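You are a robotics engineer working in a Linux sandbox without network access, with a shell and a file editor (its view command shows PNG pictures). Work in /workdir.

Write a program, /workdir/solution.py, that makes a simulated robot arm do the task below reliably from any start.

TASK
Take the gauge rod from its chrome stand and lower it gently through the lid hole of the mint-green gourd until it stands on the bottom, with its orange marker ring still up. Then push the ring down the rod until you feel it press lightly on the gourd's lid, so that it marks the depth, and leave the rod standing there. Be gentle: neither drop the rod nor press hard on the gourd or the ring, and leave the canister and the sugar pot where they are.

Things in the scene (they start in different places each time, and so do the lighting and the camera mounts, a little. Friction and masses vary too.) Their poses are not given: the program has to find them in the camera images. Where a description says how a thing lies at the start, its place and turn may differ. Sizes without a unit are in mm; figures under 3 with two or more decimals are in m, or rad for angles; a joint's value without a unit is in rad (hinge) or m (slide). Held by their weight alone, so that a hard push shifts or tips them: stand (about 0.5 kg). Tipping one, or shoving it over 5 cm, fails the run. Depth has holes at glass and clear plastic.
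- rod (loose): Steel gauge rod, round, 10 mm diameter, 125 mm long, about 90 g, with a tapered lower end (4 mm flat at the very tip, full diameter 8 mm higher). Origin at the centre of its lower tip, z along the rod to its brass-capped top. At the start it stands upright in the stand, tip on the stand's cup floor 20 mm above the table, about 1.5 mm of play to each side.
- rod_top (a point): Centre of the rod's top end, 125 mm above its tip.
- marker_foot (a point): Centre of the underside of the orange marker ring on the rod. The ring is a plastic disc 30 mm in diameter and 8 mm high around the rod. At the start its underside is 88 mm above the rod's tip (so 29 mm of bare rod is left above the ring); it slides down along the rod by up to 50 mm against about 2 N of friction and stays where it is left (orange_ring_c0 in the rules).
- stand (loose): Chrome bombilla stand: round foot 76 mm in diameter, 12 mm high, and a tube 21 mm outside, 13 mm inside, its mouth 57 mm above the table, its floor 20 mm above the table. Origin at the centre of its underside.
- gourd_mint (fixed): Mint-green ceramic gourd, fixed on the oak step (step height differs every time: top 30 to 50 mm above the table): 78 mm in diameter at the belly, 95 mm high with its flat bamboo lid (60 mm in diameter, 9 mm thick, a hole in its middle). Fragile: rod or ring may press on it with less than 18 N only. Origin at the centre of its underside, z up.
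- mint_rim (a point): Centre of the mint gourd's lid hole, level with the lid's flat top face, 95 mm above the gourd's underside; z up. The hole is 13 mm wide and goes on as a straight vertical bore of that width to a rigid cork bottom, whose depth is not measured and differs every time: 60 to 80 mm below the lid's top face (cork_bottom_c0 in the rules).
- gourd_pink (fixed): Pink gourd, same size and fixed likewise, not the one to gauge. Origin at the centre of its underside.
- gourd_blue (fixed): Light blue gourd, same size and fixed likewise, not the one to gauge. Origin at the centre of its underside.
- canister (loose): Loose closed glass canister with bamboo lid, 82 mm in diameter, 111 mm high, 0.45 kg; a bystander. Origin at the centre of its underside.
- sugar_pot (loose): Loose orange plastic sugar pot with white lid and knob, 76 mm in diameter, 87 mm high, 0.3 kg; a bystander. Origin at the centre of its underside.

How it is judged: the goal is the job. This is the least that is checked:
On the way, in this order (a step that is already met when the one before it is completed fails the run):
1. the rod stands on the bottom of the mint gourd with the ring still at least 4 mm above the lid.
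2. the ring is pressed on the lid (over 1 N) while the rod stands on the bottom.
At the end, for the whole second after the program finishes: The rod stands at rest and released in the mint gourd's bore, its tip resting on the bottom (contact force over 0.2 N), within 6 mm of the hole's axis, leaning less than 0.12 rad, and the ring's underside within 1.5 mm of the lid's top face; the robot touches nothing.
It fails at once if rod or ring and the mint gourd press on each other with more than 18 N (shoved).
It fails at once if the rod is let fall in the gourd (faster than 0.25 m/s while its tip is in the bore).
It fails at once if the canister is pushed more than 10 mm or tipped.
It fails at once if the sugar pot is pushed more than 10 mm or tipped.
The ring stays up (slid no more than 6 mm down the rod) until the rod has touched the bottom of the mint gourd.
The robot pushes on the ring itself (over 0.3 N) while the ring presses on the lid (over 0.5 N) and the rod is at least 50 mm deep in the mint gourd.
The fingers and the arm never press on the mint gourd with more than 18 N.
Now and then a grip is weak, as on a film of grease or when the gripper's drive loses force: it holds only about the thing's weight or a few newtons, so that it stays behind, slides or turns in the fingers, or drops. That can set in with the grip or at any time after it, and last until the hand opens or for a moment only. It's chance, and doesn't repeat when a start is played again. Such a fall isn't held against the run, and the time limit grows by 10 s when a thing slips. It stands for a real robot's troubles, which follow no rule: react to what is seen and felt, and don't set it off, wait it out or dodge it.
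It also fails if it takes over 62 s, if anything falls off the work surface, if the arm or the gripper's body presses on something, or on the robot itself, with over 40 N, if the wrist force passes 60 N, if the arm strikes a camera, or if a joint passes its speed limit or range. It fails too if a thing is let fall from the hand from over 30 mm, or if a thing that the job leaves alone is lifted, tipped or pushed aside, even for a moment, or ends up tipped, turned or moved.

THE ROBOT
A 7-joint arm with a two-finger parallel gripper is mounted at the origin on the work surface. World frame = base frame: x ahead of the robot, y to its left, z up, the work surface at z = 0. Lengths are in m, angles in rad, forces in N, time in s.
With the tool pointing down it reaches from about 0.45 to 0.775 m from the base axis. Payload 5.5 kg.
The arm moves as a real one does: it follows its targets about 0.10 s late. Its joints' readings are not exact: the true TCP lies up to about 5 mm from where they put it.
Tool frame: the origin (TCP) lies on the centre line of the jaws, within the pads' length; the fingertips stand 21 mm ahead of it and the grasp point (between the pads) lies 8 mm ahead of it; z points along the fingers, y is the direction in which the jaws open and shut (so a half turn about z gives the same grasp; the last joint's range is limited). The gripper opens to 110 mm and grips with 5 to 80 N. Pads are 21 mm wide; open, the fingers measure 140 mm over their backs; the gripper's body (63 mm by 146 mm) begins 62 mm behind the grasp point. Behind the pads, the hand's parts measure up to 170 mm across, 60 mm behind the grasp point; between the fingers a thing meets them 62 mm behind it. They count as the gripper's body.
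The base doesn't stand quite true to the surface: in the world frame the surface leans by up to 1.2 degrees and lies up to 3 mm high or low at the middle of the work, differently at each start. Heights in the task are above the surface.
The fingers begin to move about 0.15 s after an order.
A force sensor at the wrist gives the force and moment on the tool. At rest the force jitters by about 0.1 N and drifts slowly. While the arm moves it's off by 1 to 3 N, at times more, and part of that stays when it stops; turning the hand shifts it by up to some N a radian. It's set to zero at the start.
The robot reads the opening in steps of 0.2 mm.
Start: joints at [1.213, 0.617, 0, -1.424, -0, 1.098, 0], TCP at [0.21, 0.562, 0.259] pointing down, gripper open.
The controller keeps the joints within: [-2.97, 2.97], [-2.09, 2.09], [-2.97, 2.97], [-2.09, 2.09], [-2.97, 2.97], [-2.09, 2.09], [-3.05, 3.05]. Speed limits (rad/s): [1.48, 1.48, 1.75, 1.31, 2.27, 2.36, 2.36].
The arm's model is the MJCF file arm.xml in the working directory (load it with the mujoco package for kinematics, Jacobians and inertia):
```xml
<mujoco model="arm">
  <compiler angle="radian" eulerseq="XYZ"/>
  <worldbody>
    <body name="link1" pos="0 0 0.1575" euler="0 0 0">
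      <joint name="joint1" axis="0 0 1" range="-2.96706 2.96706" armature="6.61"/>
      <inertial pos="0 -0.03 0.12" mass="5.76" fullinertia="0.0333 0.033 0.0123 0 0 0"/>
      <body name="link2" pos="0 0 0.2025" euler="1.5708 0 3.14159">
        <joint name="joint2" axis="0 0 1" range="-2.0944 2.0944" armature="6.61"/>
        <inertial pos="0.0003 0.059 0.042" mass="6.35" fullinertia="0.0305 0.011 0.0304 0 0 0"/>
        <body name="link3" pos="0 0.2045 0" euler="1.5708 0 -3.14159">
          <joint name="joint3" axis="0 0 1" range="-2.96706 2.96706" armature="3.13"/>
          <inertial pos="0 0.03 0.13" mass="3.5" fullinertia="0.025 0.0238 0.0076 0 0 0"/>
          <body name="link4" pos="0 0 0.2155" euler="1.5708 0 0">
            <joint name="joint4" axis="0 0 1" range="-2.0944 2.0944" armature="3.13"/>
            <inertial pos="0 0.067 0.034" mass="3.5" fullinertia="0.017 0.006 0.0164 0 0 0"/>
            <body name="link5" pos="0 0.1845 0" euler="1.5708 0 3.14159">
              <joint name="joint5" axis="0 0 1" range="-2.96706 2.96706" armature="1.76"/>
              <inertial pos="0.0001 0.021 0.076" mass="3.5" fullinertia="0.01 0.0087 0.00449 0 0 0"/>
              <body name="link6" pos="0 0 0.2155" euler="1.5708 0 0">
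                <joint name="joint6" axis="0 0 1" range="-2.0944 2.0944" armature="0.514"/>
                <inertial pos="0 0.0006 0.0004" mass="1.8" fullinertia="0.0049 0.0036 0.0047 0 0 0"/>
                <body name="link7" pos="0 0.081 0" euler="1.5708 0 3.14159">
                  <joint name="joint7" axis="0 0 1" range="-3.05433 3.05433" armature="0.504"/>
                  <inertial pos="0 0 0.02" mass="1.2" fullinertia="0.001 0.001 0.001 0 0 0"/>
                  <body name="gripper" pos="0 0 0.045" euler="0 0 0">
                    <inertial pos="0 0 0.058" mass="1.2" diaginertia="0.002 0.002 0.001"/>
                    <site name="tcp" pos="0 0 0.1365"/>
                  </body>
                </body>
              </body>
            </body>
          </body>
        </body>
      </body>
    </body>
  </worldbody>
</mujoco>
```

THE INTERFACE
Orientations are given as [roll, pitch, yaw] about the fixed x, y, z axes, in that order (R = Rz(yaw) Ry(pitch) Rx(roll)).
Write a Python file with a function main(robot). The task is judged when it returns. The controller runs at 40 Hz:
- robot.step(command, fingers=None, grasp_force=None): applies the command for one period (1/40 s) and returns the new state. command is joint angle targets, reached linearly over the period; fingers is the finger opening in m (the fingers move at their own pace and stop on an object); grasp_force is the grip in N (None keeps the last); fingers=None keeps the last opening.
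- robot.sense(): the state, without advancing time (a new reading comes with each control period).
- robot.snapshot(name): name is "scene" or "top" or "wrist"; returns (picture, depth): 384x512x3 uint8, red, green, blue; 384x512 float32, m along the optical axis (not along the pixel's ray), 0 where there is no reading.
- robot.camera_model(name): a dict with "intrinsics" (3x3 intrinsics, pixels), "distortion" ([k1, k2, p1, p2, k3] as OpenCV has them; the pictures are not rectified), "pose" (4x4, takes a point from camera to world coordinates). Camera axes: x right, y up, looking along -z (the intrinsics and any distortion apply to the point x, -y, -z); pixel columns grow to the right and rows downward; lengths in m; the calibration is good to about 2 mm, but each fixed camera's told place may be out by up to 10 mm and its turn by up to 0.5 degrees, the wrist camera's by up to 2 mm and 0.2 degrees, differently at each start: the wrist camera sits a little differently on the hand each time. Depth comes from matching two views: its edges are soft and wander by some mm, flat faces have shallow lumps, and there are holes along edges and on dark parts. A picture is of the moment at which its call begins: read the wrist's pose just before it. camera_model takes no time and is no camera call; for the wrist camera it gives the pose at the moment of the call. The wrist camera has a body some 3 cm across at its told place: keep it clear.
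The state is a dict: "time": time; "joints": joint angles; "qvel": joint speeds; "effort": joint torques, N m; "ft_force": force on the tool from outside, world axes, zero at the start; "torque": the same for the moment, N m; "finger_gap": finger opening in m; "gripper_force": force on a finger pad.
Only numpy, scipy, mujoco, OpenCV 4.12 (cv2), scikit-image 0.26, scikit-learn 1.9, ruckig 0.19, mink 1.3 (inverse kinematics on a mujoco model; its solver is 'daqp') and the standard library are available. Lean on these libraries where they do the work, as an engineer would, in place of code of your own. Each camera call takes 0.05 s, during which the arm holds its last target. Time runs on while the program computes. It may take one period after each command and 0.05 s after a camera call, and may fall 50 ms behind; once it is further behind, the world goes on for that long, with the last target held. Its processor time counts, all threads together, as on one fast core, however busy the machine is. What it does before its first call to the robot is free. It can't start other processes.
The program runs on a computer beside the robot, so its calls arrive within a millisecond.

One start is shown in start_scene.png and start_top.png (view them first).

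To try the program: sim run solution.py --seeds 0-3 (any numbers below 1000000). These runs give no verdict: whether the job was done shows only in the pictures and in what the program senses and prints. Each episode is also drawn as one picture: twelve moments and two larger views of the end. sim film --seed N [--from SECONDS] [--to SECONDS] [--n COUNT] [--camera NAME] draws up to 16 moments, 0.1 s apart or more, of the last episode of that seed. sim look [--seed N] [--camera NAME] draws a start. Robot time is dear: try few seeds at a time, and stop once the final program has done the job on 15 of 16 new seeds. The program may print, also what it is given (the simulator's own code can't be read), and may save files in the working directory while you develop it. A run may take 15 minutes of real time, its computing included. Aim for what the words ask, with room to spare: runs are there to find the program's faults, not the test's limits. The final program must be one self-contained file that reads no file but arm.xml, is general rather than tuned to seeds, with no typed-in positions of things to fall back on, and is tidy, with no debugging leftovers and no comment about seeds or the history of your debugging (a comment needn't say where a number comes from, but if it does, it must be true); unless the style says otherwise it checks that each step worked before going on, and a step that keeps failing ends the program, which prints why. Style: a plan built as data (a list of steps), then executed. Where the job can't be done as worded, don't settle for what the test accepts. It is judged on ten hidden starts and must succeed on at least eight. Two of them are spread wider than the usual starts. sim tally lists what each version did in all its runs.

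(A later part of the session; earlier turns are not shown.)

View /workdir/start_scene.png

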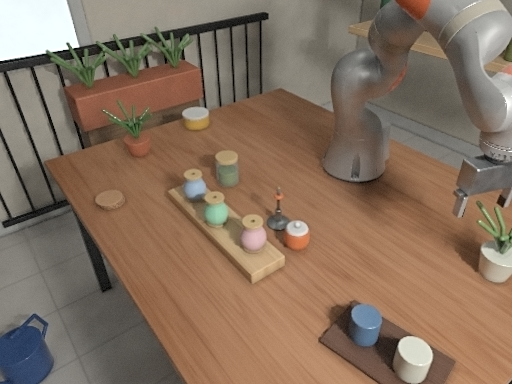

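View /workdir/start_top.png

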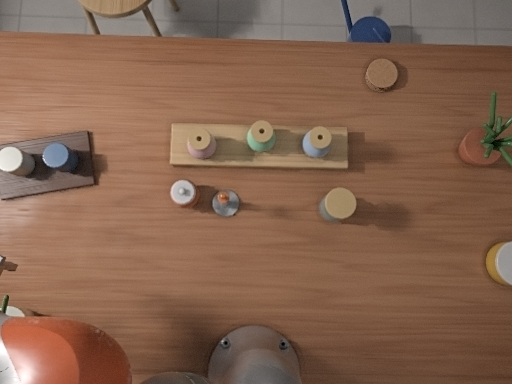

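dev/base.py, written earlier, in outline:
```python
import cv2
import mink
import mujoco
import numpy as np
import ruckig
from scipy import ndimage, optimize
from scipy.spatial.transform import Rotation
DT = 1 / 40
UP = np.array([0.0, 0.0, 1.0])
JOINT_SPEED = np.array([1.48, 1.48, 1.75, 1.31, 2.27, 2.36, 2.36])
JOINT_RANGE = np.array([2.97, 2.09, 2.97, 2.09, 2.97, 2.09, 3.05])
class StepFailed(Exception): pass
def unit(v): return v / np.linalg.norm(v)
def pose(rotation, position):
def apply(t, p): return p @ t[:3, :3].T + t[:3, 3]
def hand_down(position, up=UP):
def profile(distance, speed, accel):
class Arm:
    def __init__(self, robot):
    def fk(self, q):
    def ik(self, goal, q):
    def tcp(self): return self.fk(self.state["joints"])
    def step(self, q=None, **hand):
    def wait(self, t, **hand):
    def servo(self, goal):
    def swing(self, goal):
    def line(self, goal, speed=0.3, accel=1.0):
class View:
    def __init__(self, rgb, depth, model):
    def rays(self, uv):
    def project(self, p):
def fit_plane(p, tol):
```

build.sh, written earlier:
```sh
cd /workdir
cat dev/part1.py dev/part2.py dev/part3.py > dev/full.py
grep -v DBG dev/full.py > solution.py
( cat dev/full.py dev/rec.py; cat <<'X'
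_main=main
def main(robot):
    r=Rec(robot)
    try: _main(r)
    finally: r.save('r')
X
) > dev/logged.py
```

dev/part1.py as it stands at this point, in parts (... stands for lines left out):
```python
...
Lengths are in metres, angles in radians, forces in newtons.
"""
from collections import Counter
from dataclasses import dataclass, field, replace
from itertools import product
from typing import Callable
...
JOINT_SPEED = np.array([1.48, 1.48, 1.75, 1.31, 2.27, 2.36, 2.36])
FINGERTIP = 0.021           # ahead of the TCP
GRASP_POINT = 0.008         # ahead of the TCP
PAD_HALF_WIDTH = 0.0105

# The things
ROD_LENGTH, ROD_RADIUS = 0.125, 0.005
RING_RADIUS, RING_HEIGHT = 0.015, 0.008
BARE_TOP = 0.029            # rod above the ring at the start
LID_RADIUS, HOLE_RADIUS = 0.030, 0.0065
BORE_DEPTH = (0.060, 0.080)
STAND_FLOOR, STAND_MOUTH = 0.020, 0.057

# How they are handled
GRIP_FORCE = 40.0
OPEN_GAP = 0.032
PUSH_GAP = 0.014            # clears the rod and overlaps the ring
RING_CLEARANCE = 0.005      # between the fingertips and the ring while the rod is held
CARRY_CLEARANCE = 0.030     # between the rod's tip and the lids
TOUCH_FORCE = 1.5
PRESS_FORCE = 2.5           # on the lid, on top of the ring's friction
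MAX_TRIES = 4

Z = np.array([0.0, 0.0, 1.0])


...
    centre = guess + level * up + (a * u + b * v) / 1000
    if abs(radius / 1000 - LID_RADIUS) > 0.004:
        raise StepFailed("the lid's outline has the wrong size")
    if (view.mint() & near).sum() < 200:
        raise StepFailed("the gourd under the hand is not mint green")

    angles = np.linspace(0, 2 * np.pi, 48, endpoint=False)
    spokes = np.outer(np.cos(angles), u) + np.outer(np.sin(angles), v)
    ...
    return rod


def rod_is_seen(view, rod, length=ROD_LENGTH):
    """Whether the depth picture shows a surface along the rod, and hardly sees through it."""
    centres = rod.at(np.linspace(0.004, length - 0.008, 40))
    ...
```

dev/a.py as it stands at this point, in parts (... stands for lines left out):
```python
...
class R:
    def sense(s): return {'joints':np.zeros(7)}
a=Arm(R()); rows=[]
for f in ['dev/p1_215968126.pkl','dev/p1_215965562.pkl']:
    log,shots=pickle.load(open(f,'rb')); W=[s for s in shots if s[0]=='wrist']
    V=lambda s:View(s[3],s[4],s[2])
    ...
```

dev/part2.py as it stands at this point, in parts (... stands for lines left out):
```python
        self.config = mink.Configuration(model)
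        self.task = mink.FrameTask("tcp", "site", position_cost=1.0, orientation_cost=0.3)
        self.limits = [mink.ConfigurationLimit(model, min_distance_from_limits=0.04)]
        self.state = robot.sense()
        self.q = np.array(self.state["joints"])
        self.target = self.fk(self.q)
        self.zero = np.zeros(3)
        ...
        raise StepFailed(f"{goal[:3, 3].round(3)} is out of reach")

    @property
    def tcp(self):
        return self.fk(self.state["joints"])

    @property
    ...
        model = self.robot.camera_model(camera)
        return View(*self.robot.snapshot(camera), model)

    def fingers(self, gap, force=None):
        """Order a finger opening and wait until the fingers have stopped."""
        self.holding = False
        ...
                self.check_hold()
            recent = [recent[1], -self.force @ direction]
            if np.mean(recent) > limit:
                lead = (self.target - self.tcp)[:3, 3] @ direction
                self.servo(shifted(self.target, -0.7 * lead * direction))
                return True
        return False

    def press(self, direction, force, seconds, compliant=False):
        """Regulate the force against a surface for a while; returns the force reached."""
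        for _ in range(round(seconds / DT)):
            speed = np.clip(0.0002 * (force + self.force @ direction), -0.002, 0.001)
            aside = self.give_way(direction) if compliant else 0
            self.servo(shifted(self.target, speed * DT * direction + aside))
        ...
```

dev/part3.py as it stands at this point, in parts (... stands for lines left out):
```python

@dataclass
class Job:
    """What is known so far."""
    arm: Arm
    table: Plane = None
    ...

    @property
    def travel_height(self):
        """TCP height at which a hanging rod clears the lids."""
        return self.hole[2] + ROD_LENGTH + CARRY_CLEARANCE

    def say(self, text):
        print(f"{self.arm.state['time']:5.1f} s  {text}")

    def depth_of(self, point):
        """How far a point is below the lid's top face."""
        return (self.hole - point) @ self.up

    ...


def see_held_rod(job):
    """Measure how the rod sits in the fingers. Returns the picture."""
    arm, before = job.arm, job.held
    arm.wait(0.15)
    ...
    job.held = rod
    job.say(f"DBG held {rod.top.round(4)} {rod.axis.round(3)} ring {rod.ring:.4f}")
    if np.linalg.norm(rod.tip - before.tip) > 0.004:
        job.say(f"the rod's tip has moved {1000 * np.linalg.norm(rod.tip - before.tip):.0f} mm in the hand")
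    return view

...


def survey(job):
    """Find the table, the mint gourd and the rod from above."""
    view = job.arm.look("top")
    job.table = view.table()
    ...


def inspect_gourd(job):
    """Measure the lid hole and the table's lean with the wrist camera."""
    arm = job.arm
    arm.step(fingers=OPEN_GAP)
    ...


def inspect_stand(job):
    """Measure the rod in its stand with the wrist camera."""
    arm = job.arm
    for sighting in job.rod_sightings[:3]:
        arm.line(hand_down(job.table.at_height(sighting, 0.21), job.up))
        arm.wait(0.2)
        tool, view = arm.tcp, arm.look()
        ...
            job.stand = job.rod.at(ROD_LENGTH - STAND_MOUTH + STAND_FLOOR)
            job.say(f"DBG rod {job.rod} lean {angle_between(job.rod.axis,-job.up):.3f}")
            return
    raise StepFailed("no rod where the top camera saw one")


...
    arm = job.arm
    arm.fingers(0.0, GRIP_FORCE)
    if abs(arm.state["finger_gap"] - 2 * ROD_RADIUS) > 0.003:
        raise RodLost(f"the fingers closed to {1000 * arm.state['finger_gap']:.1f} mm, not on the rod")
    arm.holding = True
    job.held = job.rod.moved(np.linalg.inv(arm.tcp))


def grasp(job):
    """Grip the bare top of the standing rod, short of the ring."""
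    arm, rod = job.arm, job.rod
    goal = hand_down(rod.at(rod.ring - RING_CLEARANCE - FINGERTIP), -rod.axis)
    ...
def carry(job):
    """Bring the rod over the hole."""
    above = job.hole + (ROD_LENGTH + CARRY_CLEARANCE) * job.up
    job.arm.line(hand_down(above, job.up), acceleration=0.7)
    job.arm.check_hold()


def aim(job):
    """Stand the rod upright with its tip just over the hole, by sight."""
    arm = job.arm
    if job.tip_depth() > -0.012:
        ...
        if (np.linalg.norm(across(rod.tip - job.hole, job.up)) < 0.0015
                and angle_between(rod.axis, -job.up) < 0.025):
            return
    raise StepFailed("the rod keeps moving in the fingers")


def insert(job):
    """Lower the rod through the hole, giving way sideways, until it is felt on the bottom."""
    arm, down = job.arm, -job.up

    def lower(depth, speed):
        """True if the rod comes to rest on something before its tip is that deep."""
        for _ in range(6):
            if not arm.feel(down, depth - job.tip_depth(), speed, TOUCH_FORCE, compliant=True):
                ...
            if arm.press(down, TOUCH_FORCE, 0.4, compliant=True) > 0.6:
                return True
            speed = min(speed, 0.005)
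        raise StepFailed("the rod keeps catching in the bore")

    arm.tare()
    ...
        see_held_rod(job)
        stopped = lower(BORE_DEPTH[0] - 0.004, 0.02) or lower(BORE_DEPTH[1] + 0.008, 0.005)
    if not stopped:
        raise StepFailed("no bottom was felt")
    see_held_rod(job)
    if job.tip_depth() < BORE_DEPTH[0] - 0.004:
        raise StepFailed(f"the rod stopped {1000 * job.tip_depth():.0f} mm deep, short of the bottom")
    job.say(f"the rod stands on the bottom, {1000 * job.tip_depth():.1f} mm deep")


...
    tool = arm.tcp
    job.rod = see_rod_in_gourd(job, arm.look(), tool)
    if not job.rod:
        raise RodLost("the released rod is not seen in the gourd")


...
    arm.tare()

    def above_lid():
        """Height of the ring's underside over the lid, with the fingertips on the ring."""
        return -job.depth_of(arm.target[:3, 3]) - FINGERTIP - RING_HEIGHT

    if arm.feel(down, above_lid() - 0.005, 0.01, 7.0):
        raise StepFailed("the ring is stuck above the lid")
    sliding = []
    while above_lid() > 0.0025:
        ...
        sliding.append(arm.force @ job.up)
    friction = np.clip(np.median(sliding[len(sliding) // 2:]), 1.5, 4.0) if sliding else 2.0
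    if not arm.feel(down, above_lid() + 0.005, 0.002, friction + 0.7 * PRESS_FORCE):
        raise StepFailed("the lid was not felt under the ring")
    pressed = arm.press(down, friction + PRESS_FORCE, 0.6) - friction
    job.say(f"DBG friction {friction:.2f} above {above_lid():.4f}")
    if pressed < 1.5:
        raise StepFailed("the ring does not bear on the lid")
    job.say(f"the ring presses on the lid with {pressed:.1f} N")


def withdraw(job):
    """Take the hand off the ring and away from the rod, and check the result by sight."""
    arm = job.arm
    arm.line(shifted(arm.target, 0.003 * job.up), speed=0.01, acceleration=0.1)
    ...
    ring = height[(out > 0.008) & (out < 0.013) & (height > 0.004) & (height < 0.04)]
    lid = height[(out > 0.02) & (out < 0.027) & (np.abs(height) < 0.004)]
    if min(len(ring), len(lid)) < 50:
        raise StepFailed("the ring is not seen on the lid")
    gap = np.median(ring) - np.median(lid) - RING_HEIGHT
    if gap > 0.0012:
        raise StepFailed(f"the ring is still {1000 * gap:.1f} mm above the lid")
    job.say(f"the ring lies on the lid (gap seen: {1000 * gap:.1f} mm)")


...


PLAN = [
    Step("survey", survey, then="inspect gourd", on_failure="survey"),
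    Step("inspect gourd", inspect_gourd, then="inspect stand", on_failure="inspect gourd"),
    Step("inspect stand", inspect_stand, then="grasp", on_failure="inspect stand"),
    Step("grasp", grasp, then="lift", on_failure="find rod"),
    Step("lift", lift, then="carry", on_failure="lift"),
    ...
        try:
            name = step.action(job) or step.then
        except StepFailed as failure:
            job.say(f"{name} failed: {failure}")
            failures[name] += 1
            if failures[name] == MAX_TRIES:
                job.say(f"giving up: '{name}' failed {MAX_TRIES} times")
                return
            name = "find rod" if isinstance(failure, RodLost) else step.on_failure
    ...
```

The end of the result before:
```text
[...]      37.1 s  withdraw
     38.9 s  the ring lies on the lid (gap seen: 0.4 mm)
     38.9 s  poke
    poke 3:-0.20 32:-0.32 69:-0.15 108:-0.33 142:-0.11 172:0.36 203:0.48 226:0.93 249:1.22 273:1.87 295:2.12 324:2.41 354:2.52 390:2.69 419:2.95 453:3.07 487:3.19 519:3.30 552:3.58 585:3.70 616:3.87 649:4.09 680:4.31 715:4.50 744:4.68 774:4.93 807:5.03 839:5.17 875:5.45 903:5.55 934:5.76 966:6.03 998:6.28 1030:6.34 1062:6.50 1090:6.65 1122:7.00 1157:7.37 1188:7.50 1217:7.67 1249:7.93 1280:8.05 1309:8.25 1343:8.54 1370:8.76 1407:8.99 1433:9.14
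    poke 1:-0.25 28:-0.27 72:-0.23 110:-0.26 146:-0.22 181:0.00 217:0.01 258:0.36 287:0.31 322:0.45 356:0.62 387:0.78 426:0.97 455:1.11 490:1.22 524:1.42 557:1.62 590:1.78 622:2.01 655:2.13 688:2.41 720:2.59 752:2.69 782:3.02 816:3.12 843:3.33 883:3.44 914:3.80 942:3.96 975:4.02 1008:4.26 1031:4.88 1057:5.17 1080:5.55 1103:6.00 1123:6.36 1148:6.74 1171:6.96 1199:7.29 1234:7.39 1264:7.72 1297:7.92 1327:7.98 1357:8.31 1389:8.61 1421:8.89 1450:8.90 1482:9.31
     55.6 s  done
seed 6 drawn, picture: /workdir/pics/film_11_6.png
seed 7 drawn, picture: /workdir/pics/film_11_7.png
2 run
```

```bash
cd /workdir; python - <<'E'
s=open('dev/part1.py').read()
s=s.replace("PAD_HALF_WIDTH = 0.0105\n","""FINGER_HALF_WIDTH = 0.012
HAND_BOXES = [              # opposite corners in the tool frame
    ((-0.012, -0.031, -0.054), (0.012, 0.031, 0.021)),      # fingers, at OPEN_GAP
    ((-0.032, -0.085, -0.140), (0.032, 0.085, -0.052)),     # body
    ((-0.105, -0.035, -0.140), (-0.032, 0.010, -0.097)),    # camera
    ((-0.055, -0.055, -0.310), (0.055, 0.055, -0.140)),     # wrist
]
""")
s=s.replace("OPEN_GAP = 0.032","OPEN_GAP = 0.030")
s=s.replace("PRESS_FORCE = 2.5 ","PRESS_FORCE = 4.0 ")
s=s.replace("Z = np.array([0.0, 0.0, 1.0])","X, Y, Z = np.eye(3)")
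s=s.replace("""    if (view.mint() & near).sum() < 200:
        raise StepFailed("the gourd under the hand is not mint green")
""","")
s=s.replace("""def rod_is_seen(""",'''def rod_is_seen(''')
s+='''

def scene_pixels(view, tool):
    """Mask of the pixels that do not show the hand."""
    p = apply(np.linalg.inv(tool), view.points)
    return view.valid & (p[..., 2] > FINGERTIP + 0.006)


def see_standing_rod(view, tool, mouth, up, depths, rings, spread):
    """The rod standing in a hole within `spread` of `mouth`, or None.

    `depths` and `rings` are the depths of the tip and places of the ring to be tried.
    """
    between_fingers = np.abs((view.points - tool[:3, 3]) @ tool[:3, 1]) < OPEN_GAP / 2 - 0.004
    offset = view.points[view.solid & (scene_pixels(view, tool) | between_fingers)] - mouth
    points = mouth + offset[(np.linalg.norm(across(offset, up), axis=1) < spread + 0.025)
                            & (offset @ up > 0.004) & (offset @ up < ROD_LENGTH - min(depths) + 0.008)]
    u, v = normals_of(up)
    grid = np.arange(-spread, spread + 0.001, 0.004)
    rod = fit_rod(points, [Rod(mouth + a * u + b * v + (ROD_LENGTH - depth) * up, -up, ring)
                           for a, b, depth, ring in product(grid, grid, depths, rings)])
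    if rod and angle_between(rod.axis, -up) < 0.2 and rod_is_seen(view, rod, ROD_LENGTH - max(depths)):
        return rod
    return None


def see_fallen_rod(view, tool, table):
    """The rod lying or leaning anywhere in the picture, or None."""
    filled = np.where(view.valid, view.depth, cv2.dilate(view.depth, np.ones((5, 5))))
    width = int(0.026 * view.intrinsics[0, 0] / np.median(filled)) | 1
    ground = cv2.morphologyEx(filled, cv2.MORPH_CLOSE, cv2.getStructuringElement(cv2.MORPH_ELLIPSE, (width, width)))
    height = table.height(view.points)
    thin = (ground - filled > 0.004) & scene_pixels(view, tool) & (height > 0.002) & (height < 0.17)
    labels, _ = ndimage.label(cv2.dilate(thin.astype(np.uint8), np.ones((3, 3))))
    sizes = np.bincount(labels[thin], minlength=1)
    random = np.random.default_rng(0)
    for label in np.argsort(-sizes)[:6]:
        points = view.points[thin & (labels == label)]
        if len(points) < 150:
            break
        few = thin_out(points, 500)
        lines = [(a, unit(b - a)) for a, b in random.choice(few, (150, 2)) if np.linalg.norm(b - a) > 0.04]
        if not lines:
            continue
        on_line = max((np.linalg.norm(across(few - a, d), axis=1) < 0.005 for a, d in lines), key=np.sum)
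        centre = few[on_line].mean(axis=0)
        axis = np.linalg.svd(few[on_line] - centre, full_matrices=False)[2][0]
        centre += 0.7 * ROD_RADIUS * unit(across(centre - view.origin, axis))
        rod = fit_rod(points, [Rod(centre - s * d, d, ring) for s, d, ring in product(
            np.arange(0.025, 0.1, 0.003), (axis, -axis), BARE_TOP + np.array([0, 0.004, 0.008]))])
        if rod and rod_is_seen(view, rod):
            on_ring = (np.abs(rod.distance(points)) < 0.003) & (
                np.linalg.norm(across(points - rod.top, rod.axis), axis=1) > 0.01)
            if on_ring.sum() > 25:
                return rod
    return None


class HeightMap:
    """Heights above the table of everything seen but the rod, grown sideways for safety."""
    CELL, SIZE = 0.003, 700

    def __init__(self, table, points, rod):
        self.table = table
        points = points[rod.distance(points) > 0.005]
        height = table.height(points)
        raised = height > 0.006
        grid = np.zeros((self.SIZE, self.SIZE))
        np.maximum.at(grid, self.cells(points[raised]), height[raised])
        self.grid = ndimage.maximum_filter(grid, 5)

    def cells(self, points):
        return tuple(np.clip(points[:, :2] / self.CELL + self.SIZE / 2, 0, self.SIZE - 1).astype(int).T)

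    def clearance(self, points):
        return np.min(self.table.height(points) - self.grid[self.cells(points)])


def box_points(low, high, spacing=0.008):
    """Points on the faces of a box."""
    axes = [np.linspace(a, b, int((b - a) / spacing) + 2) for a, b in zip(low, high)]
    points = np.stack(np.meshgrid(*axes), -1).reshape(-1, 3)
    return points[((points == low) | (points == high)).any(axis=1)]


HAND_POINTS = np.vstack([box_points(*box) for box in HAND_BOXES])
'''
open('dev/part1.py','w').write(s)
E
cat > dev/a.py <<'E'
import sys,time; sys.path.insert(0,'dev')
from base import Arm
from part1 import *
import pickle,glob
np.set_printoptions(precision=4,suppress=True,linewidth=220)
class R:
    def sense(s): return {'joints':np.zeros(7)}
a=Arm(R()); rows=[]; V=lambda s:View(s[3],s[4],s[2])
for f in ['dev/p1_215968126.pkl','dev/p1_215965562.pkl']:
    log,shots=pickle.load(open(f,'rb')); W=[s for s in shots if s[0]=='wrist']
    for i in (0,2,9,10):
        v=V(W[i]); tb=v.table(); t=time.time(); r=see_fallen_rod(v,a.fk(W[i][1]['joints']),tb); print(i,r,r and (tb.height(r.top),tb.height(r.tip)),time.time()-t)
for f in glob.glob('dev/r_*.pkl'):
    log,shots=pickle.load(open(f,'rb')); W=[s for s in shots if s[0]=='wrist']
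    v=V(shots[0]); lid,_=find_things(v,v.table()); up=V(W[0]).table().up; h=measure_hole(V(W[0]),lid,up)
    print([(measure_hole(V(W[i]),h,up)-h)*1000 for i in (4,5)])
E
OMP_NUM_THREADS=1 python dev/a.py
```

```text
0 None None 0.1978754997253418
2 None None 0.10514402389526367
9 Rod(top=array([0.3635, 0.1024, 0.0236]), axis=array([-0.2553,  0.9596, -0.1185]), ring=np.float64(0.028741419638698005)) (np.float64(0.018797231171532792), np.float64(0.0035689900888195483)) 0.05756497383117676
10 Rod(top=array([0.3633, 0.1029, 0.0235]), axis=array([-0.2585,  0.9587, -0.1188]), ring=np.float64(0.028184301659999186)) (np.float64(0.018787646637814404), np.float64(0.0035048005050185467)) 0.06282377243041992
0 None None 0.1866893768310547
2 None None 0.061162471771240234
9 Rod(top=array([ 0.5522, -0.1193,  0.0255]), axis=array([-0.0492, -0.9904,  0.1289]), ring=np.float64(0.02813346094123255)) (np.float64(0.02564827898539364), np.float64(0.04319466792724313)) 0.08333396911621094
10 Rod(top=array([ 0.5521, -0.1204,  0.0241]), axis=array([-0.0463, -0.9886,  0.143 ]), ring=np.float64(0.03755373703538707)) (np.float64(0.02421860268263726), np.float64(0.043517308376646135)) 0.06150054931640625
[array([-0.1347, -0.1183,  0.0496]), array([ 0.0708, -0.1368,  0.0273])]
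[array([-0.2985,  0.3772,  0.0173]), array([0.5936, 0.0973, 0.0573])]
[array([-0.0332,  0.0191,  0.0095]), array([0.8507, 0.0348, 0.0118])]
[array([-0.5442,  0.2549, -0.0405]), array([0.1339, 0.3117, 0.0555])]
```

```bash
cd /workdir; python - <<'E'
s=open('dev/part1.py').read()
a=s.index("        if rod and rod_is_seen(view, rod):\n            on_ring"); b=s.index("class HeightMap")
s=s[:a]+'''        if rod and rod_is_seen(view, rod) and looks_like_rod(view, rod):
            return rod
    return None


'''+s[b:]
s=s.replace('''def scene_pixels(''','''def looks_like_rod(view, rod):
    """Tell a rod from an edge: it has an orange ring, and stands out on both its sides."""
    toward = unit(across(view.origin - rod.top, rod.axis))
    side = np.cross(rod.axis, toward)
    shaft = rod.at(np.linspace(0.05, 0.1, 12))
    for beside in (shaft + 0.009 * side, shaft - 0.009 * side):
        measured = view.sample(view.depth, beside, order=0)
        if np.mean((measured == 0) | (measured > view.project(beside)[1])) < 0.4:
            return False
    angles = np.linspace(-0.9, 0.9, 9)
    rim = rod.at(rod.ring + RING_HEIGHT / 2) + RING_RADIUS * (
        np.outer(np.cos(angles), toward) + np.outer(np.sin(angles), side))
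    red, green, blue = (np.median(view.sample(view.rgb[..., k], rim, order=0)) for k in range(3))
    error = np.median(np.abs(view.sample(view.depth, rim, order=0) - view.project(rim)[1]))
    return error < 0.005 and red > 1.3 * green and red > 1.6 * blue


def scene_pixels(''')
open('dev/part1.py','w').write(s)

s=open('dev/part2.py').read()
s=s.replace('''                lead = (self.target - self.tcp)[:3, 3] @ direction
                self.servo(shifted(self.target, -0.7 * lead * direction))
''','''                self.servo(shifted(self.target, -3 * stride * direction))   # undo the arm's lag
''')
s=s.replace("np.clip(0.0002 * (force","np.clip(0.00025 * (force")
s=s.replace('''    @property
    def tcp(self):''','''    def postures(self, goal, q):
        """Joint angles for a pose, clear of the limits, from q with the last joint turned about."""
        for spin in (0.0, 2.0, -2.0):
            try:
                found = self.ik(goal, np.append(q[:6], spin))
            except StepFailed:
                continue
            if np.all(np.abs(found) < self.range - 0.1) and found[3] < -0.3:
                yield found

    @property
    def tcp(self):''')
s=s.replace("        self.state = robot.sense()\n","        self.range = model.jnt_range[:, 1]\n        self.state = robot.sense()\n")
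open('dev/part2.py','w').write(s)
E
cat > dev/part3.py <<'E'


# ---------------------------------------------------------------- the job

@dataclass
class Job:
    """What is known so far."""
    arm: Arm
    table: Plane = None
    hole: np.ndarray = None         # centre of the mint gourd's lid hole
    sightings: list = None          # where the top camera may have seen the rod
    over_gourd: np.ndarray = None   # joint angles with the hand upright above the hole
    stand: np.ndarray = None        # centre of the stand's mouth
    rod: Rod = None                 # in the world, while it is not held
    held: Rod = None                # in the tool frame, while it is held
    obstacles: HeightMap = None     # around a fallen rod

    @property
    def up(self):
        return self.table.up

    @property
    def travel_height(self):
        """TCP height at which a hanging rod clears the lids."""
        return self.hole[2] + ROD_LENGTH + CARRY_CLEARANCE

    def say(self, text):
        print(f"{self.arm.state['time']:5.1f} s  {text}")

    def depth_of(self, point):
        """How far a point is below the lid's top face."""
        return (self.hole - point) @ self.up

    def tip_depth(self):
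        return self.depth_of(apply(self.arm.target, self.held.tip))

    def pose_for_tip(self, height, tool, held):
        """The pose, turned least from `tool`, with the rod upright and its tip above the hole."""
        rotation = Rotation.align_vectors(-self.up, tool @ held.axis)[0].as_matrix() @ tool
        return pose(rotation, self.hole + height * self.up - rotation @ held.tip)

    def swing_clears(self, start, end, held=None):
        """Whether hand and rod stay above the lids on a move in joint space."""
        points = thin_out(HAND_POINTS, 300)
        if held:
            points = np.vstack([points, held.tip])
        return all(self.depth_of(apply(self.arm.fk(q), points)).max() < -0.015
                   for q in np.linspace(start, end, 12))

    def look_from_above(self, point, height):
        """Move the empty, upright hand over a point; returns the picture and the tool pose."""
        arm = self.arm
        reach = np.hypot(*point[:2])
        place = np.append(point[:2] / reach * np.clip(reach - 0.03, 0.42, 0.70), height)
        arm.rise_to(self.travel_height)
        arm.swing(arm.ik(hand_down(place, self.up), self.over_gourd))
        return arm.settled_look()


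def see_rod_in_stand(job, view, tool, near, spread):
    table = view.table()
    return see_standing_rod(view, tool, table.at_height(near, STAND_MOUTH), table.up,
                            [STAND_MOUTH - STAND_FLOOR], [BARE_TOP], spread)


def see_rod_in_gourd(job, view, tool):
    depths = np.arange(BORE_DEPTH[0] - 0.004, BORE_DEPTH[1] + 0.005, 0.004)
    rings = BARE_TOP + np.arange(0, 0.03, 0.004)
    return see_standing_rod(view, tool, job.hole, job.up, depths, rings, 0.004)


def see_held_rod(job):
    """Measure how the rod sits in the fingers. Returns the picture."""
    arm, before = job.arm, job.held
    view, tool = arm.settled_look()
    points = view.points[view.solid]
    for mouth in (job.hole, job.stand):
        points = points[((points - mouth) @ job.up > 0.004) | (np.linalg.norm(points - mouth, axis=1) > 0.06)]
    points = apply(np.linalg.inv(tool), points)
    fingers = ((points[:, 2] < FINGERTIP + 0.002) & (np.abs(points[:, 0]) < FINGER_HALF_WIDTH + 0.003)
               & (np.abs(points[:, 1] - before.top[1]) > 0.003))
    points = points[~fingers & (np.abs(points[:, 1]) < 0.02) & (points[:, 2] > -0.02)
                    & (np.linalg.norm(points, axis=1) < ROD_LENGTH + FINGERTIP)]

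    # The rod may have slid along itself, or turned about the pads toward hanging straight down.
    pivot = before.at((GRASP_POINT * Z - before.top) @ before.axis)
    hanging = -job.up @ tool[:3, :3]
    sag = np.arctan2(hanging[0], hanging[2]) - np.arctan2(before.axis[0], before.axis[2])
    guesses = [before]
    for angle, slide in product(np.arange(min(sag, 0) - 0.3, max(sag, 0) + 0.31, 0.04),
                                np.arange(-0.008, 0.025, 0.004)):
        rotation = turn(Y, angle)
        guesses.append(replace(before, top=before.at(slide)).moved(pose(rotation, pivot - rotation @ pivot)))
    rod = fit_rod(points, guesses)
    arm.step()
    arm.check_hold()
    if len(points) < 60:
        raise RodLost("there is nothing in the fingers")
    if not rod or not rod_is_seen(view, rod.moved(tool)):
        raise StepFailed("the rod cannot be made out in the fingers")
    job.held = rod
    job.say(f"DBG held {rod.top.round(4)} {rod.axis.round(3)} ring {rod.ring:.4f} gf {arm.state['gripper_force']:.1f}")
    if np.linalg.norm(rod.tip - before.tip) > 0.005:
        job.say(f"the rod's tip has moved {1000 * np.linalg.norm(rod.tip - before.tip):.0f} mm in the hand")
    return view


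def close_on_rod(job):
    arm = job.arm
    arm.fingers(0.0, GRIP_FORCE)
    if abs(arm.state["finger_gap"] - 2 * ROD_RADIUS) > 0.003:
        raise RodLost(f"the fingers closed to {1000 * arm.state['finger_gap']:.1f} mm, not on the rod")
    arm.holding = True
    job.held = job.rod.moved(np.linalg.inv(arm.tcp))


# ---------------------------------------------------------------- the steps

def survey(job):
    """Find the table, the mint gourd and the rod from above."""
    view = job.arm.look("top")
    job.table = view.table()
    job.hole, job.sightings = find_things(view, job.table)


def inspect_gourd(job):
    """Measure the lid hole and the table's lean with the wrist camera."""
    arm = job.arm
    arm.step(fingers=OPEN_GAP)
    arm.rise_to(job.travel_height + 0.02)
    job.over_gourd = arm.ik(hand_down(job.hole + (ROD_LENGTH + CARRY_CLEARANCE) * job.up, job.up), arm.q)
    arm.swing(job.over_gourd)
    view, _ = arm.settled_look()
    job.table = view.table()
    job.hole = measure_hole(view, job.hole, job.up)
    if np.sum(view.mint() & (np.linalg.norm(view.points - job.hole, axis=2) < 0.07)) < 200:
        raise StepFailed("the gourd under the hand is not mint green")


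def inspect_stand(job):
    """Measure the rod in its stand with the wrist camera."""
    for sighting in job.sightings[:3]:
        job.arm.line(hand_down(job.table.at_height(sighting, 0.21), job.up))
        job.rod = see_rod_in_stand(job, *job.arm.settled_look(), sighting, 0.028)
        if job.rod:
            job.say(f"DBG rod {job.rod.top.round(3)} hole {job.hole.round(3)}")
            return
    raise StepFailed("no rod where the top camera saw one")


def grasp(job):
    """Grip the bare top of the standing rod, short of the ring."""
    arm, rod = job.arm, job.rod
    job.stand = rod.at(ROD_LENGTH - STAND_MOUTH + STAND_FLOOR)
    goal = hand_down(rod.at(rod.ring - RING_CLEARANCE - FINGERTIP), -rod.axis)
    arm.line(shifted(goal, -0.032 * rod.axis))
    arm.line(goal, speed=0.08)
    arm.wait(0.1)
    close_on_rod(job)


def unseat(job):
    """Raise the rod within the stand's tube and see that it comes along."""
    arm, gripped = job.arm, job.held
    rise, out = 0.022, -arm.target[:3, :3] @ gripped.axis
    arm.line(shifted(arm.target, rise * out), speed=0.06, acceleration=0.4)
    see_held_rod(job)
    slide = (job.held.top - gripped.top) @ gripped.axis
    if slide > 0.003:
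        arm.tare()
        arm.feel(-out, rise - slide, 0.012, TOUCH_FORCE, compliant=True)
        raise RodLost("the rod slid in the fingers, so it is set down again")


def carry(job):
    """Lift the rod clear of everything and bring it over the hole."""
    arm = job.arm
    out = -arm.target[:3, :3] @ job.held.axis
    arm.line(shifted(arm.target, (job.travel_height - arm.target[2, 3]) * out), speed=0.2, acceleration=0.7)
    arm.check_hold()
    arm.line(arm.fk(job.over_gourd) @ pose(np.eye(3), np.zeros(3)) if False else
             hand_down(job.hole + (ROD_LENGTH + CARRY_CLEARANCE) * job.up, job.up), acceleration=0.7)
    arm.check_hold()


def aim(job):
    """Stand the rod upright with its tip just over the hole, by sight."""
    arm = job.arm
    if job.tip_depth() > -0.012:
        arm.line(shifted(arm.target, (job.tip_depth() + 0.02) * job.up), speed=0.04, acceleration=0.3)
    hole_seen = False
    for _ in range(6):
        view = see_held_rod(job)
        if not hole_seen:
            with suppress(StepFailed):
                job.hole, hole_seen = measure_hole(view, job.hole, job.up), True
        rod = job.held.moved(arm.target)
        off, lean = np.linalg.norm(across(rod.tip - job.hole, job.up)), angle_between(rod.axis, -job.up)
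        job.say(f"DBG aim {hole_seen} {job.hole.round(4)} off {off:.4f} lean {lean:.3f} depth {job.tip_depth():.4f}")
        if hole_seen and off < 0.0015 and lean < 0.025 and job.tip_depth() > -0.01:
            return
        height = 0.007 if hole_seen and lean < 0.15 else 0.018
        arm.line(job.pose_for_tip(height, arm.target[:3, :3], job.held), speed=0.08, acceleration=0.5)
    raise StepFailed("the rod keeps moving in the fingers" if hole_seen else "the lid hole is not seen")


def insert(job):
    """Lower the rod through the hole, giving way sideways, until it is felt on the bottom."""
    arm, down = job.arm, -job.up

    def lower(depth, speed):
        """True if the rod comes to rest on something before its tip is that deep."""
        for _ in range(8):
            if not arm.feel(down, depth - job.tip_depth(), speed, TOUCH_FORCE, compliant=True):
                return False
            if arm.press(down, TOUCH_FORCE, 0.4, compliant=True) > 0.5 * TOUCH_FORCE:
                return True
            speed = min(speed, 0.007)
        raise StepFailed("the rod keeps catching in the bore")

    arm.tare()
    stopped = lower(0.003, 0.007) or lower(0.036, 0.02)
    if not stopped:
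        see_held_rod(job)
        stopped = lower(BORE_DEPTH[0] - 0.004, 0.02) or lower(BORE_DEPTH[1] + 0.008, 0.007)
    if not stopped:
        raise StepFailed("no bottom was felt")
    see_held_rod(job)
    if job.tip_depth() < BORE_DEPTH[0] - 0.004:
        raise StepFailed(f"the rod stopped {1000 * job.tip_depth():.0f} mm deep, short of the bottom")
    job.say(f"the rod stands on the bottom, {1000 * job.tip_depth():.1f} mm deep")


def release(job):
    """Let go of the rod and see, with the hand upright, that it stands in the gourd."""
    arm = job.arm
    arm.fingers(OPEN_GAP)
    if angle_between(arm.target[:3, 2], -job.up) > 0.15:
        arm.rise_to(job.travel_height)
        arm.swing(job.over_gourd)
    job.rod = see_rod_in_gourd(job, *arm.settled_look())
    if not job.rod:
        raise StepFailed("the released rod is not seen in the gourd")


def straddle(job):
    """Set the fingers, a little apart, on either side of the rod just above the ring."""
    arm, rod = job.arm, job.rod
    goal = hand_down(rod.at(rod.ring) + (FINGERTIP + 0.004) * job.up, job.up)
    if np.linalg.norm(goal[:3, 3] - arm.target[:3, 3]) > rod.ring + 0.01:
        arm.line(shifted(goal, (rod.ring + 0.005) * job.up))
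    arm.line(goal, speed=0.08, acceleration=0.5)
    arm.fingers(PUSH_GAP, 10.0)
    if abs(arm.state["finger_gap"] - PUSH_GAP) > 0.002:
        raise StepFailed("the fingers did not close around the rod")
    job.say(f"the ring is {1000 * (-job.depth_of(rod.at(rod.ring)) - RING_HEIGHT):.1f} mm above the lid")


def push_ring(job):
    """Push the ring down with the fingertips until the lid is felt to resist."""
    arm, down = job.arm, -job.up

    def above_lid():
        """Height of the ring's underside over the lid, with the fingertips on the ring."""
        return -job.depth_of(arm.target[:3, 3]) - FINGERTIP - RING_HEIGHT

    arm.tare()
    if arm.feel(down, above_lid() - 0.004, 0.012, RING_FRICTION + 4.0, compliant=True):
        raise StepFailed("the ring is stuck above the lid")
    force = RING_FRICTION + PRESS_FORCE
    if not arm.feel(down, above_lid() + 0.005, 0.0025, force, compliant=True):
        raise StepFailed("the lid was not felt under the ring")
    pressed = arm.press(down, force, 0.5, compliant=True) - RING_FRICTION
    job.say(f"DBG above {above_lid():.4f}")
    if pressed < 0.5 * PRESS_FORCE:
        raise StepFailed("the ring does not bear on the lid")
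    job.say(f"the ring presses on the lid with about {pressed:.1f} N")


def withdraw(job):
    """Take the hand off the ring and away from the rod, and check the result by sight."""
    arm = job.arm
    arm.line(shifted(arm.target, 0.003 * job.up), speed=0.01, acceleration=0.1)
    arm.fingers(OPEN_GAP)
    arm.line(shifted(arm.target, 0.07 * job.up), speed=0.15)
    view, _ = arm.settled_look()
    offset = view.points[view.solid] - job.hole
    out, height = np.linalg.norm(across(offset, job.up), axis=1), offset @ job.up
    ring = height[(out > 0.008) & (out < 0.013) & (height > 0.004) & (height < 0.04)]
    lid = height[(out > 0.02) & (out < 0.027) & (np.abs(height) < 0.004)]
    if min(len(ring), len(lid)) < 50:
        raise StepFailed("the ring is not seen on the lid")
    gap = np.median(ring) - np.median(lid) - RING_HEIGHT
    if gap > 0.0012:
        raise StepFailed(f"the ring is still {1000 * gap:.1f} mm above the lid")
    job.say(f"the ring lies on the lid (gap seen: {1000 * gap:.1f} mm)")


def find_rod(job):
    """Open the hand, see where the rod has ended up, and name the step that follows."""
    arm = job.arm
    arm.fingers(OPEN_GAP)
    last = arm.target[:3, 3] if arm.lost_at is None else arm.lost_at
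    arm.lost_at = None
    around = [last + 0.16 * d for d in (-X, Y, -Y, X)]
    for place in [last, job.hole, job.stand, *around]:
        view, tool = job.look_from_above(place, SEARCH_HEIGHT)
        if see_rod_in_gourd(job, view, tool):
            arm.line(hand_down(job.hole + 0.11 * job.up, job.up))
            return "release"
        rod = see_rod_in_stand(job, view, tool, job.stand, 0.016)
        if rod:
            job.sightings = [rod.top]
            return "inspect stand"
        job.rod = see_fallen_rod(view, tool, view.table())
        if job.rod:
            return "inspect fallen rod"
    raise StepFailed("the rod is nowhere to be seen")


def inspect_fallen_rod(job):
    """Watch the fallen rod from straight above until it lies still, and map what is around it."""
    view, tool = job.look_from_above(job.rod.at(0.03), SEARCH_HEIGHT)
    for _ in range(12):
        table = view.table()
        rod = see_fallen_rod(view, tool, table)
        if rod and np.linalg.norm(rod.top - job.rod.top) < 0.003:
            job.rod, job.obstacles = rod, HeightMap(table, view.points[view.solid & scene_pixels(view, tool)], rod)
            job.say(f"DBG fallen {rod.top.round(3)} {rod.axis.round(2)} ring {rod.ring:.4f}")
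            return
        job.rod = rod or job.rod
        job.arm.wait(0.15)
        view, tool = job.arm.settled_look()
    raise StepFailed("the fallen rod is not seen lying still")


def slanted_grip(rod, up, slant, roll):
    """Tool pose on the rod's bare top: fingers at `slant` to the rod, camera on the tip's side."""
    under = turn(rod.axis, roll) @ unit(across(-up, rod.axis))
    z = np.cos(slant) * rod.axis + np.sin(slant) * under
    x = np.cos(slant) * under - np.sin(slant) * rod.axis
    overhang = 0.007            # of the fingertips, past the rod's axis
    corner = overhang * np.cos(slant) + FINGER_HALF_WIDTH * np.sin(slant)
    point = rod.at(rod.ring - corner - 0.004)
    return pose(np.column_stack([x, np.cross(z, x), z]), point - (FINGERTIP - overhang) * z)


def posture_over_hole(job, held, q):
    """Joint angles, near q, that stand a rod held aslant over the hole; None if there are none."""
    upright = hand_down(job.hole, job.up)[:3, :3]
    found = []
    for heading in (2.6, -2.6, 2.0, -2.0, 1.4, -1.4):
        tool = turn(job.up, heading) @ upright @ Rotation.align_vectors(Z, held.axis)[0].as_matrix()
        for posture in job.arm.postures(job.pose_for_tip(CARRY_CLEARANCE, tool, held), job.over_gourd):
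            lowered = job.pose_for_tip(-BORE_DEPTH[1], tool, held)
            if job.arm.can_reach(lowered, posture) and job.swing_clears(q, posture, held):
                found.append(posture)
                break
        if len(found) == 2:
            break
    return min(found, key=lambda p: np.max(np.abs(p - q) / JOINT_SPEED), default=None)


def grasp_fallen(job):
    """Grip the fallen rod's top aslant, so that turning the hand can stand it upright."""
    arm, rod = job.arm, job.rod
    approach = 0.045
    options = []
    for slant, roll in product(np.radians([50, 42, 58, 34, 64]), np.radians([0, 12, -12, 24, -24, 36, -36])):
        grip = slanted_grip(rod, job.up, slant, roll)
        if all(job.obstacles.clearance(apply(grip, HAND_POINTS - back * Z)) > 0.002
               for back in np.linspace(0, approach, 4)):
            options.append((abs(slant - np.radians(50)) + abs(roll), slant, roll))
    for _, slant, roll in sorted(options):
        grip = slanted_grip(rod, job.up, slant, roll)
        ready = shifted(grip, -approach * grip[:3, 2])
        above = shifted(ready, (job.travel_height - ready[2, 3]) * Z)
        posture = next((q for q in arm.postures(above, arm.q)
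                        if arm.can_reach(grip, q) and job.swing_clears(arm.q, q)), None)
        if posture is not None:
            break
    else:
        raise StepFailed("the hand cannot get at the fallen rod's top")
    job.say(f"DBG slant {np.degrees(slant):.0f} roll {np.degrees(roll):.0f} of {len(options)} q {posture.round(2)}")
    arm.swing(posture)
    arm.line(ready)

    view, tool = arm.settled_look()
    seen = see_fallen_rod(view, tool, job.table)
    if not seen or np.linalg.norm(seen.top - rod.top) > 0.012:
        raise StepFailed("the fallen rod is not where it was seen before")
    job.say(f"DBG refit {(seen.top - rod.top).round(4)} ring {seen.ring:.4f}")
    job.rod = seen
    grip = slanted_grip(seen, job.up, slant, roll)
    arm.line(shifted(grip, -0.025 * grip[:3, 2]), speed=0.1)
    arm.wait(0.1)
    arm.tare()
    if arm.feel(grip[:3, 2], 0.018, 0.025, 3.0):
        raise StepFailed("the hand touched something on its way to the fallen rod")
    arm.feel(grip[:3, 2], 0.007, 0.01, 3.0)
    close_on_rod(job)


def carry_aslant(job):
    """Lift the rod that was picked up, and turn it upright over the hole."""
    arm = job.arm
    arm.line(shifted(arm.target, 0.02 * Z), speed=0.06, acceleration=0.4)
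    arm.check_hold()
    arm.rise_to(job.travel_height)
    see_held_rod(job)
    posture = posture_over_hole(job, job.held, arm.q)
    if posture is None:
        raise StepFailed("the rod, as it is held, cannot be stood over the hole")
    job.say(f"DBG over {posture.round(2)}")
    arm.swing(posture)
    arm.check_hold()


# ---------------------------------------------------------------- the plan

@dataclass(frozen=True)
class Step:
    name: str
    action: Callable        # may return the name of the next step
    then: str | None        # the next step otherwise; None ends the job
    on_failure: str         # but a lost rod always leads to "find rod"


PLAN = [
    Step("survey", survey, then="inspect gourd", on_failure="survey"),
    Step("inspect gourd", inspect_gourd, then="inspect stand", on_failure="inspect gourd"),
    Step("inspect stand", inspect_stand, then="grasp", on_failure="inspect stand"),
    Step("grasp", grasp, then="unseat", on_failure="find rod"),
    Step("unseat", unseat, then="carry", on_failure="find rod"),
    Step("carry", carry, then="aim", on_failure="carry"),
    Step("aim", aim, then="insert", on_failure="aim"),
    Step("insert", insert, then="release", on_failure="aim"),
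    Step("release", release, then="straddle", on_failure="find rod"),
    Step("straddle", straddle, then="push ring", on_failure="find rod"),
    Step("push ring", push_ring, then="withdraw", on_failure="find rod"),
    Step("withdraw", withdraw, then=None, on_failure="find rod"),
    # Recovery
    Step("find rod", find_rod, then=None, on_failure="find rod"),
    Step("inspect fallen rod", inspect_fallen_rod, then="grasp fallen rod", on_failure="find rod"),
    Step("grasp fallen rod", grasp_fallen, then="carry aslant", on_failure="find rod"),
    Step("carry aslant", carry_aslant, then="aim", on_failure="carry aslant"),
]


def execute(plan, job):
    steps, failures = {step.name: step for step in plan}, Counter()
    name = plan[0].name
    while name:
        step = steps[name]
        job.say(name)
        try:
            name = step.action(job) or step.then
        except StepFailed as failure:
            job.say(f"{name} failed: {failure}")
            failures[name] += 1
            if failures[name] == MAX_TRIES:
                job.say(f"giving up: '{name}' failed {MAX_TRIES} times")
                return
            name = "find rod" if isinstance(failure, RodLost) else step.on_failure
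    job.say("done")


def main(robot):
    execute(PLAN, Job(Arm(robot)))
E
python - <<'E'
import re
s=open('dev/part3.py').read()
s=s.replace("""    arm.line(arm.fk(job.over_gourd) @ pose(np.eye(3), np.zeros(3)) if False else
             hand_down(""","    arm.line(hand_down(")
open('dev/part3.py','w').write(s)
s=open('dev/part1.py').read()
s=s.replace("from dataclasses import dataclass, field, replace","from contextlib import suppress\nfrom dataclasses import dataclass, replace")
s=s.replace("LID_RADIUS, HOLE","RING_FRICTION = 2.0\nLID_RADIUS, HOLE")
s=s.replace("TOUCH_FORCE =","SEARCH_HEIGHT = 0.32        # of the TCP, when looking for a lost rod\nTOUCH_FORCE =")
open('dev/part1.py','w').write(s)
s=open('dev/part2.py').read()
s=s.replace('''            try:
                found = self.ik(goal, np.append(q[:6], spin))
            except StepFailed:
                continue
            if np.all(np.abs(found) < self.range - 0.1) and found[3] < -0.3:
                yield found
''','''            with suppress(StepFailed):
                found = self.ik(goal, np.append(q[:6], spin))
                if self.is_comfortable(found):
                    yield found

    def is_comfortable(self, q):
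        """Clear of the joint limits, with elbow and wrist bent."""
        return np.all(np.abs(q) < self.range - 0.07) and q[3] < -0.3 and abs(q[5]) > 0.15

    def can_reach(self, goal, q):
        """Whether a move from q to a pose with the same orientation stays comfortable."""
        start = self.fk(q)
        try:
            for share in (0.25, 0.5, 0.75, 1.0):
                q = self.ik(shifted(start, share * (goal - start)[:3, 3]), q)
                if not self.is_comfortable(q):
                    return False
        except StepFailed:
            return False
        return True
''')
s=s.replace("Joint angles for a pose, clear of the limits, from q with the last joint turned about.","Comfortable joint angles for a pose, sought from q with the last joint turned about.")
s=s.replace('''    def fingers(self''','''    def settled_look(self):
        """Let the arm come to rest; returns the wrist picture and the tool pose it goes with."""
        self.wait(0.175)
        return self.look(), self.tcp

    def fingers(self''')
open('dev/part2.py','w').write(s)
E
sh dev/build.sh; OMP_NUM_THREADS=1 python dev/a.py | head -8
cat > dev/b.py <<'E'
import sys,time; sys.path.insert(0,'dev')
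from full import *
import pickle,glob
np.set_printoptions(precision=2,suppress=True,linewidth=220)
class R:
    def sense(s): return {'joints':np.array([0,.617,0,-1.424,0,1.098,0]),'time':0}
V=lambda s:View(s[3],s[4],s[2]); rng=np.random.default_rng(1); C=Counter(); TT=[]
for f in glob.glob('dev/r_*.pkl')[:4]+glob.glob('dev/p1_*.pkl'):
    log,shots=pickle.load(open(f,'rb')); v=V(shots[0]); tb=v.table(); lid,rings=find_things(v,tb)
    a=Arm(R()); job=Job(a,tb,lid); job.over_gourd=a.ik(hand_down(lid+.155*Z,tb.up),a.q)
    P=v.points[v.valid&(tb.height(v.points)<0.2)]; P=P[~((np.linalg.norm((P-rings[0])[:,:2],axis=1)<0.03)&(tb.height(P)>0.05))]
    far=Rod(np.array([5,5,5.]),Z); hm=HeightMap(tb,P,far); hm.grid[hm.grid<0.014]=0
    n=0
    while n<25:
        c=rings[0]+rng.random()*(lid-rings[0])+rng.normal(0,0.04,3); th=rng.uniform(0,6.28); d=np.array([np.cos(th),np.sin(th),-0.12]); d=unit(d)
        base=hm.grid[hm.cells(c[None])][0]
        if base>0.055 or 0<base<0.028: continue
        rod=Rod(tb.at_height(c-0.06*d,0.019+base),d); hh=hm.grid[hm.cells(rod.at(np.linspace(0,.125,20)))]
        if np.abs(hh-base).max()>0.006: continue
        n+=1; t=time.time(); opts=[]
        for slant, roll in product(np.radians([50, 42, 58, 34, 64]), np.radians([0, 12, -12, 24, -24, 36, -36])):
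            g=slanted_grip(rod,tb.up,slant,roll)
            if all(hm.clearance(apply(g,HAND_POINTS-b*Z))>-0.002 for b in np.linspace(0,.045,4)): opts.append((abs(slant-.87)+abs(roll),slant,roll))
        res='blocked' if not opts else 'unreach'
        for _,sl,ro in sorted(opts):
            g=slanted_grip(rod,tb.up,sl,ro); r=shifted(g,-.045*g[:3,2]); ab=shifted(r,(job.travel_height-r[2,3])*Z)
            q=next((q for q in a.postures(ab,a.q) if a.can_reach(g,q) and job.swing_clears(a.q,q)),None)
            if q is not None:
                p=posture_over_hole(job,rod.moved(np.linalg.inv(g)),q); res='ok' if p is not None else 'nohole'; break
        if res=='blocked':
            for s,sl,ro in product((0.012,.05,.065,.08,.095),np.radians([90,75,105,60,120,135]),np.radians([0,15,-15,30,-30])):
                g=slanted_grip(replace(rod,ring=s+.018),tb.up,sl,ro)
                if any(all(hm.clearance(apply(g,HAND_POINTS*[k,k,1]-b*Z))>-0.003 for b in (0,.03)) for k in (1,-1)): res='reloc'; break
        C[res,base>0]+=1; TT.append(time.time()-t)
print(C,np.percentile(TT,[50,90,100]))
E
OMP_NUM_THREADS=1 python dev/b.py
```

```text
0 None None 0.28823018074035645
2 None None 0.17354917526245117
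9 Rod(top=array([0.3635, 0.1024, 0.0236]), axis=array([-0.2553,  0.9596, -0.1185]), ring=np.float64(0.028741419638698005)) (np.float64(0.018797231171532792), np.float64(0.0035689900888195483)) 0.08733534812927246
10 Rod(top=array([0.3633, 0.1029, 0.0235]), axis=array([-0.2585,  0.9587, -0.1188]), ring=np.float64(0.028184301659999186)) (np.float64(0.018787646637814404), np.float64(0.0035048005050185467)) 0.06637048721313477
0 None None 0.35265088081359863
2 None None 0.11043334007263184
9 Rod(top=array([ 0.4584, -0.0866,  0.0197]), axis=array([-0.6717,  0.7302, -0.1245]), ring=np.float64(0.03438163800139027)) (np.float64(0.01976162504936325), np.float64(0.003412585574441216)) 0.11284661293029785
10 Rod(top=array([ 0.4605, -0.0886,  0.0201]), axis=array([-0.6731,  0.7289, -0.1246]), ring=np.float64(0.037273892048070884)) (np.float64(0.020168865748900557), np.float64(0.003818720501468401)) 0.11098885536193848
Counter({('ok', np.False_): 63, ('reloc', np.False_): 53, ('unreach', np.False_): 17, ('blocked', np.False_): 15, ('reloc', np.True_): 1, ('blocked', np.True_): 1}) [0.07 0.27 0.46]
```

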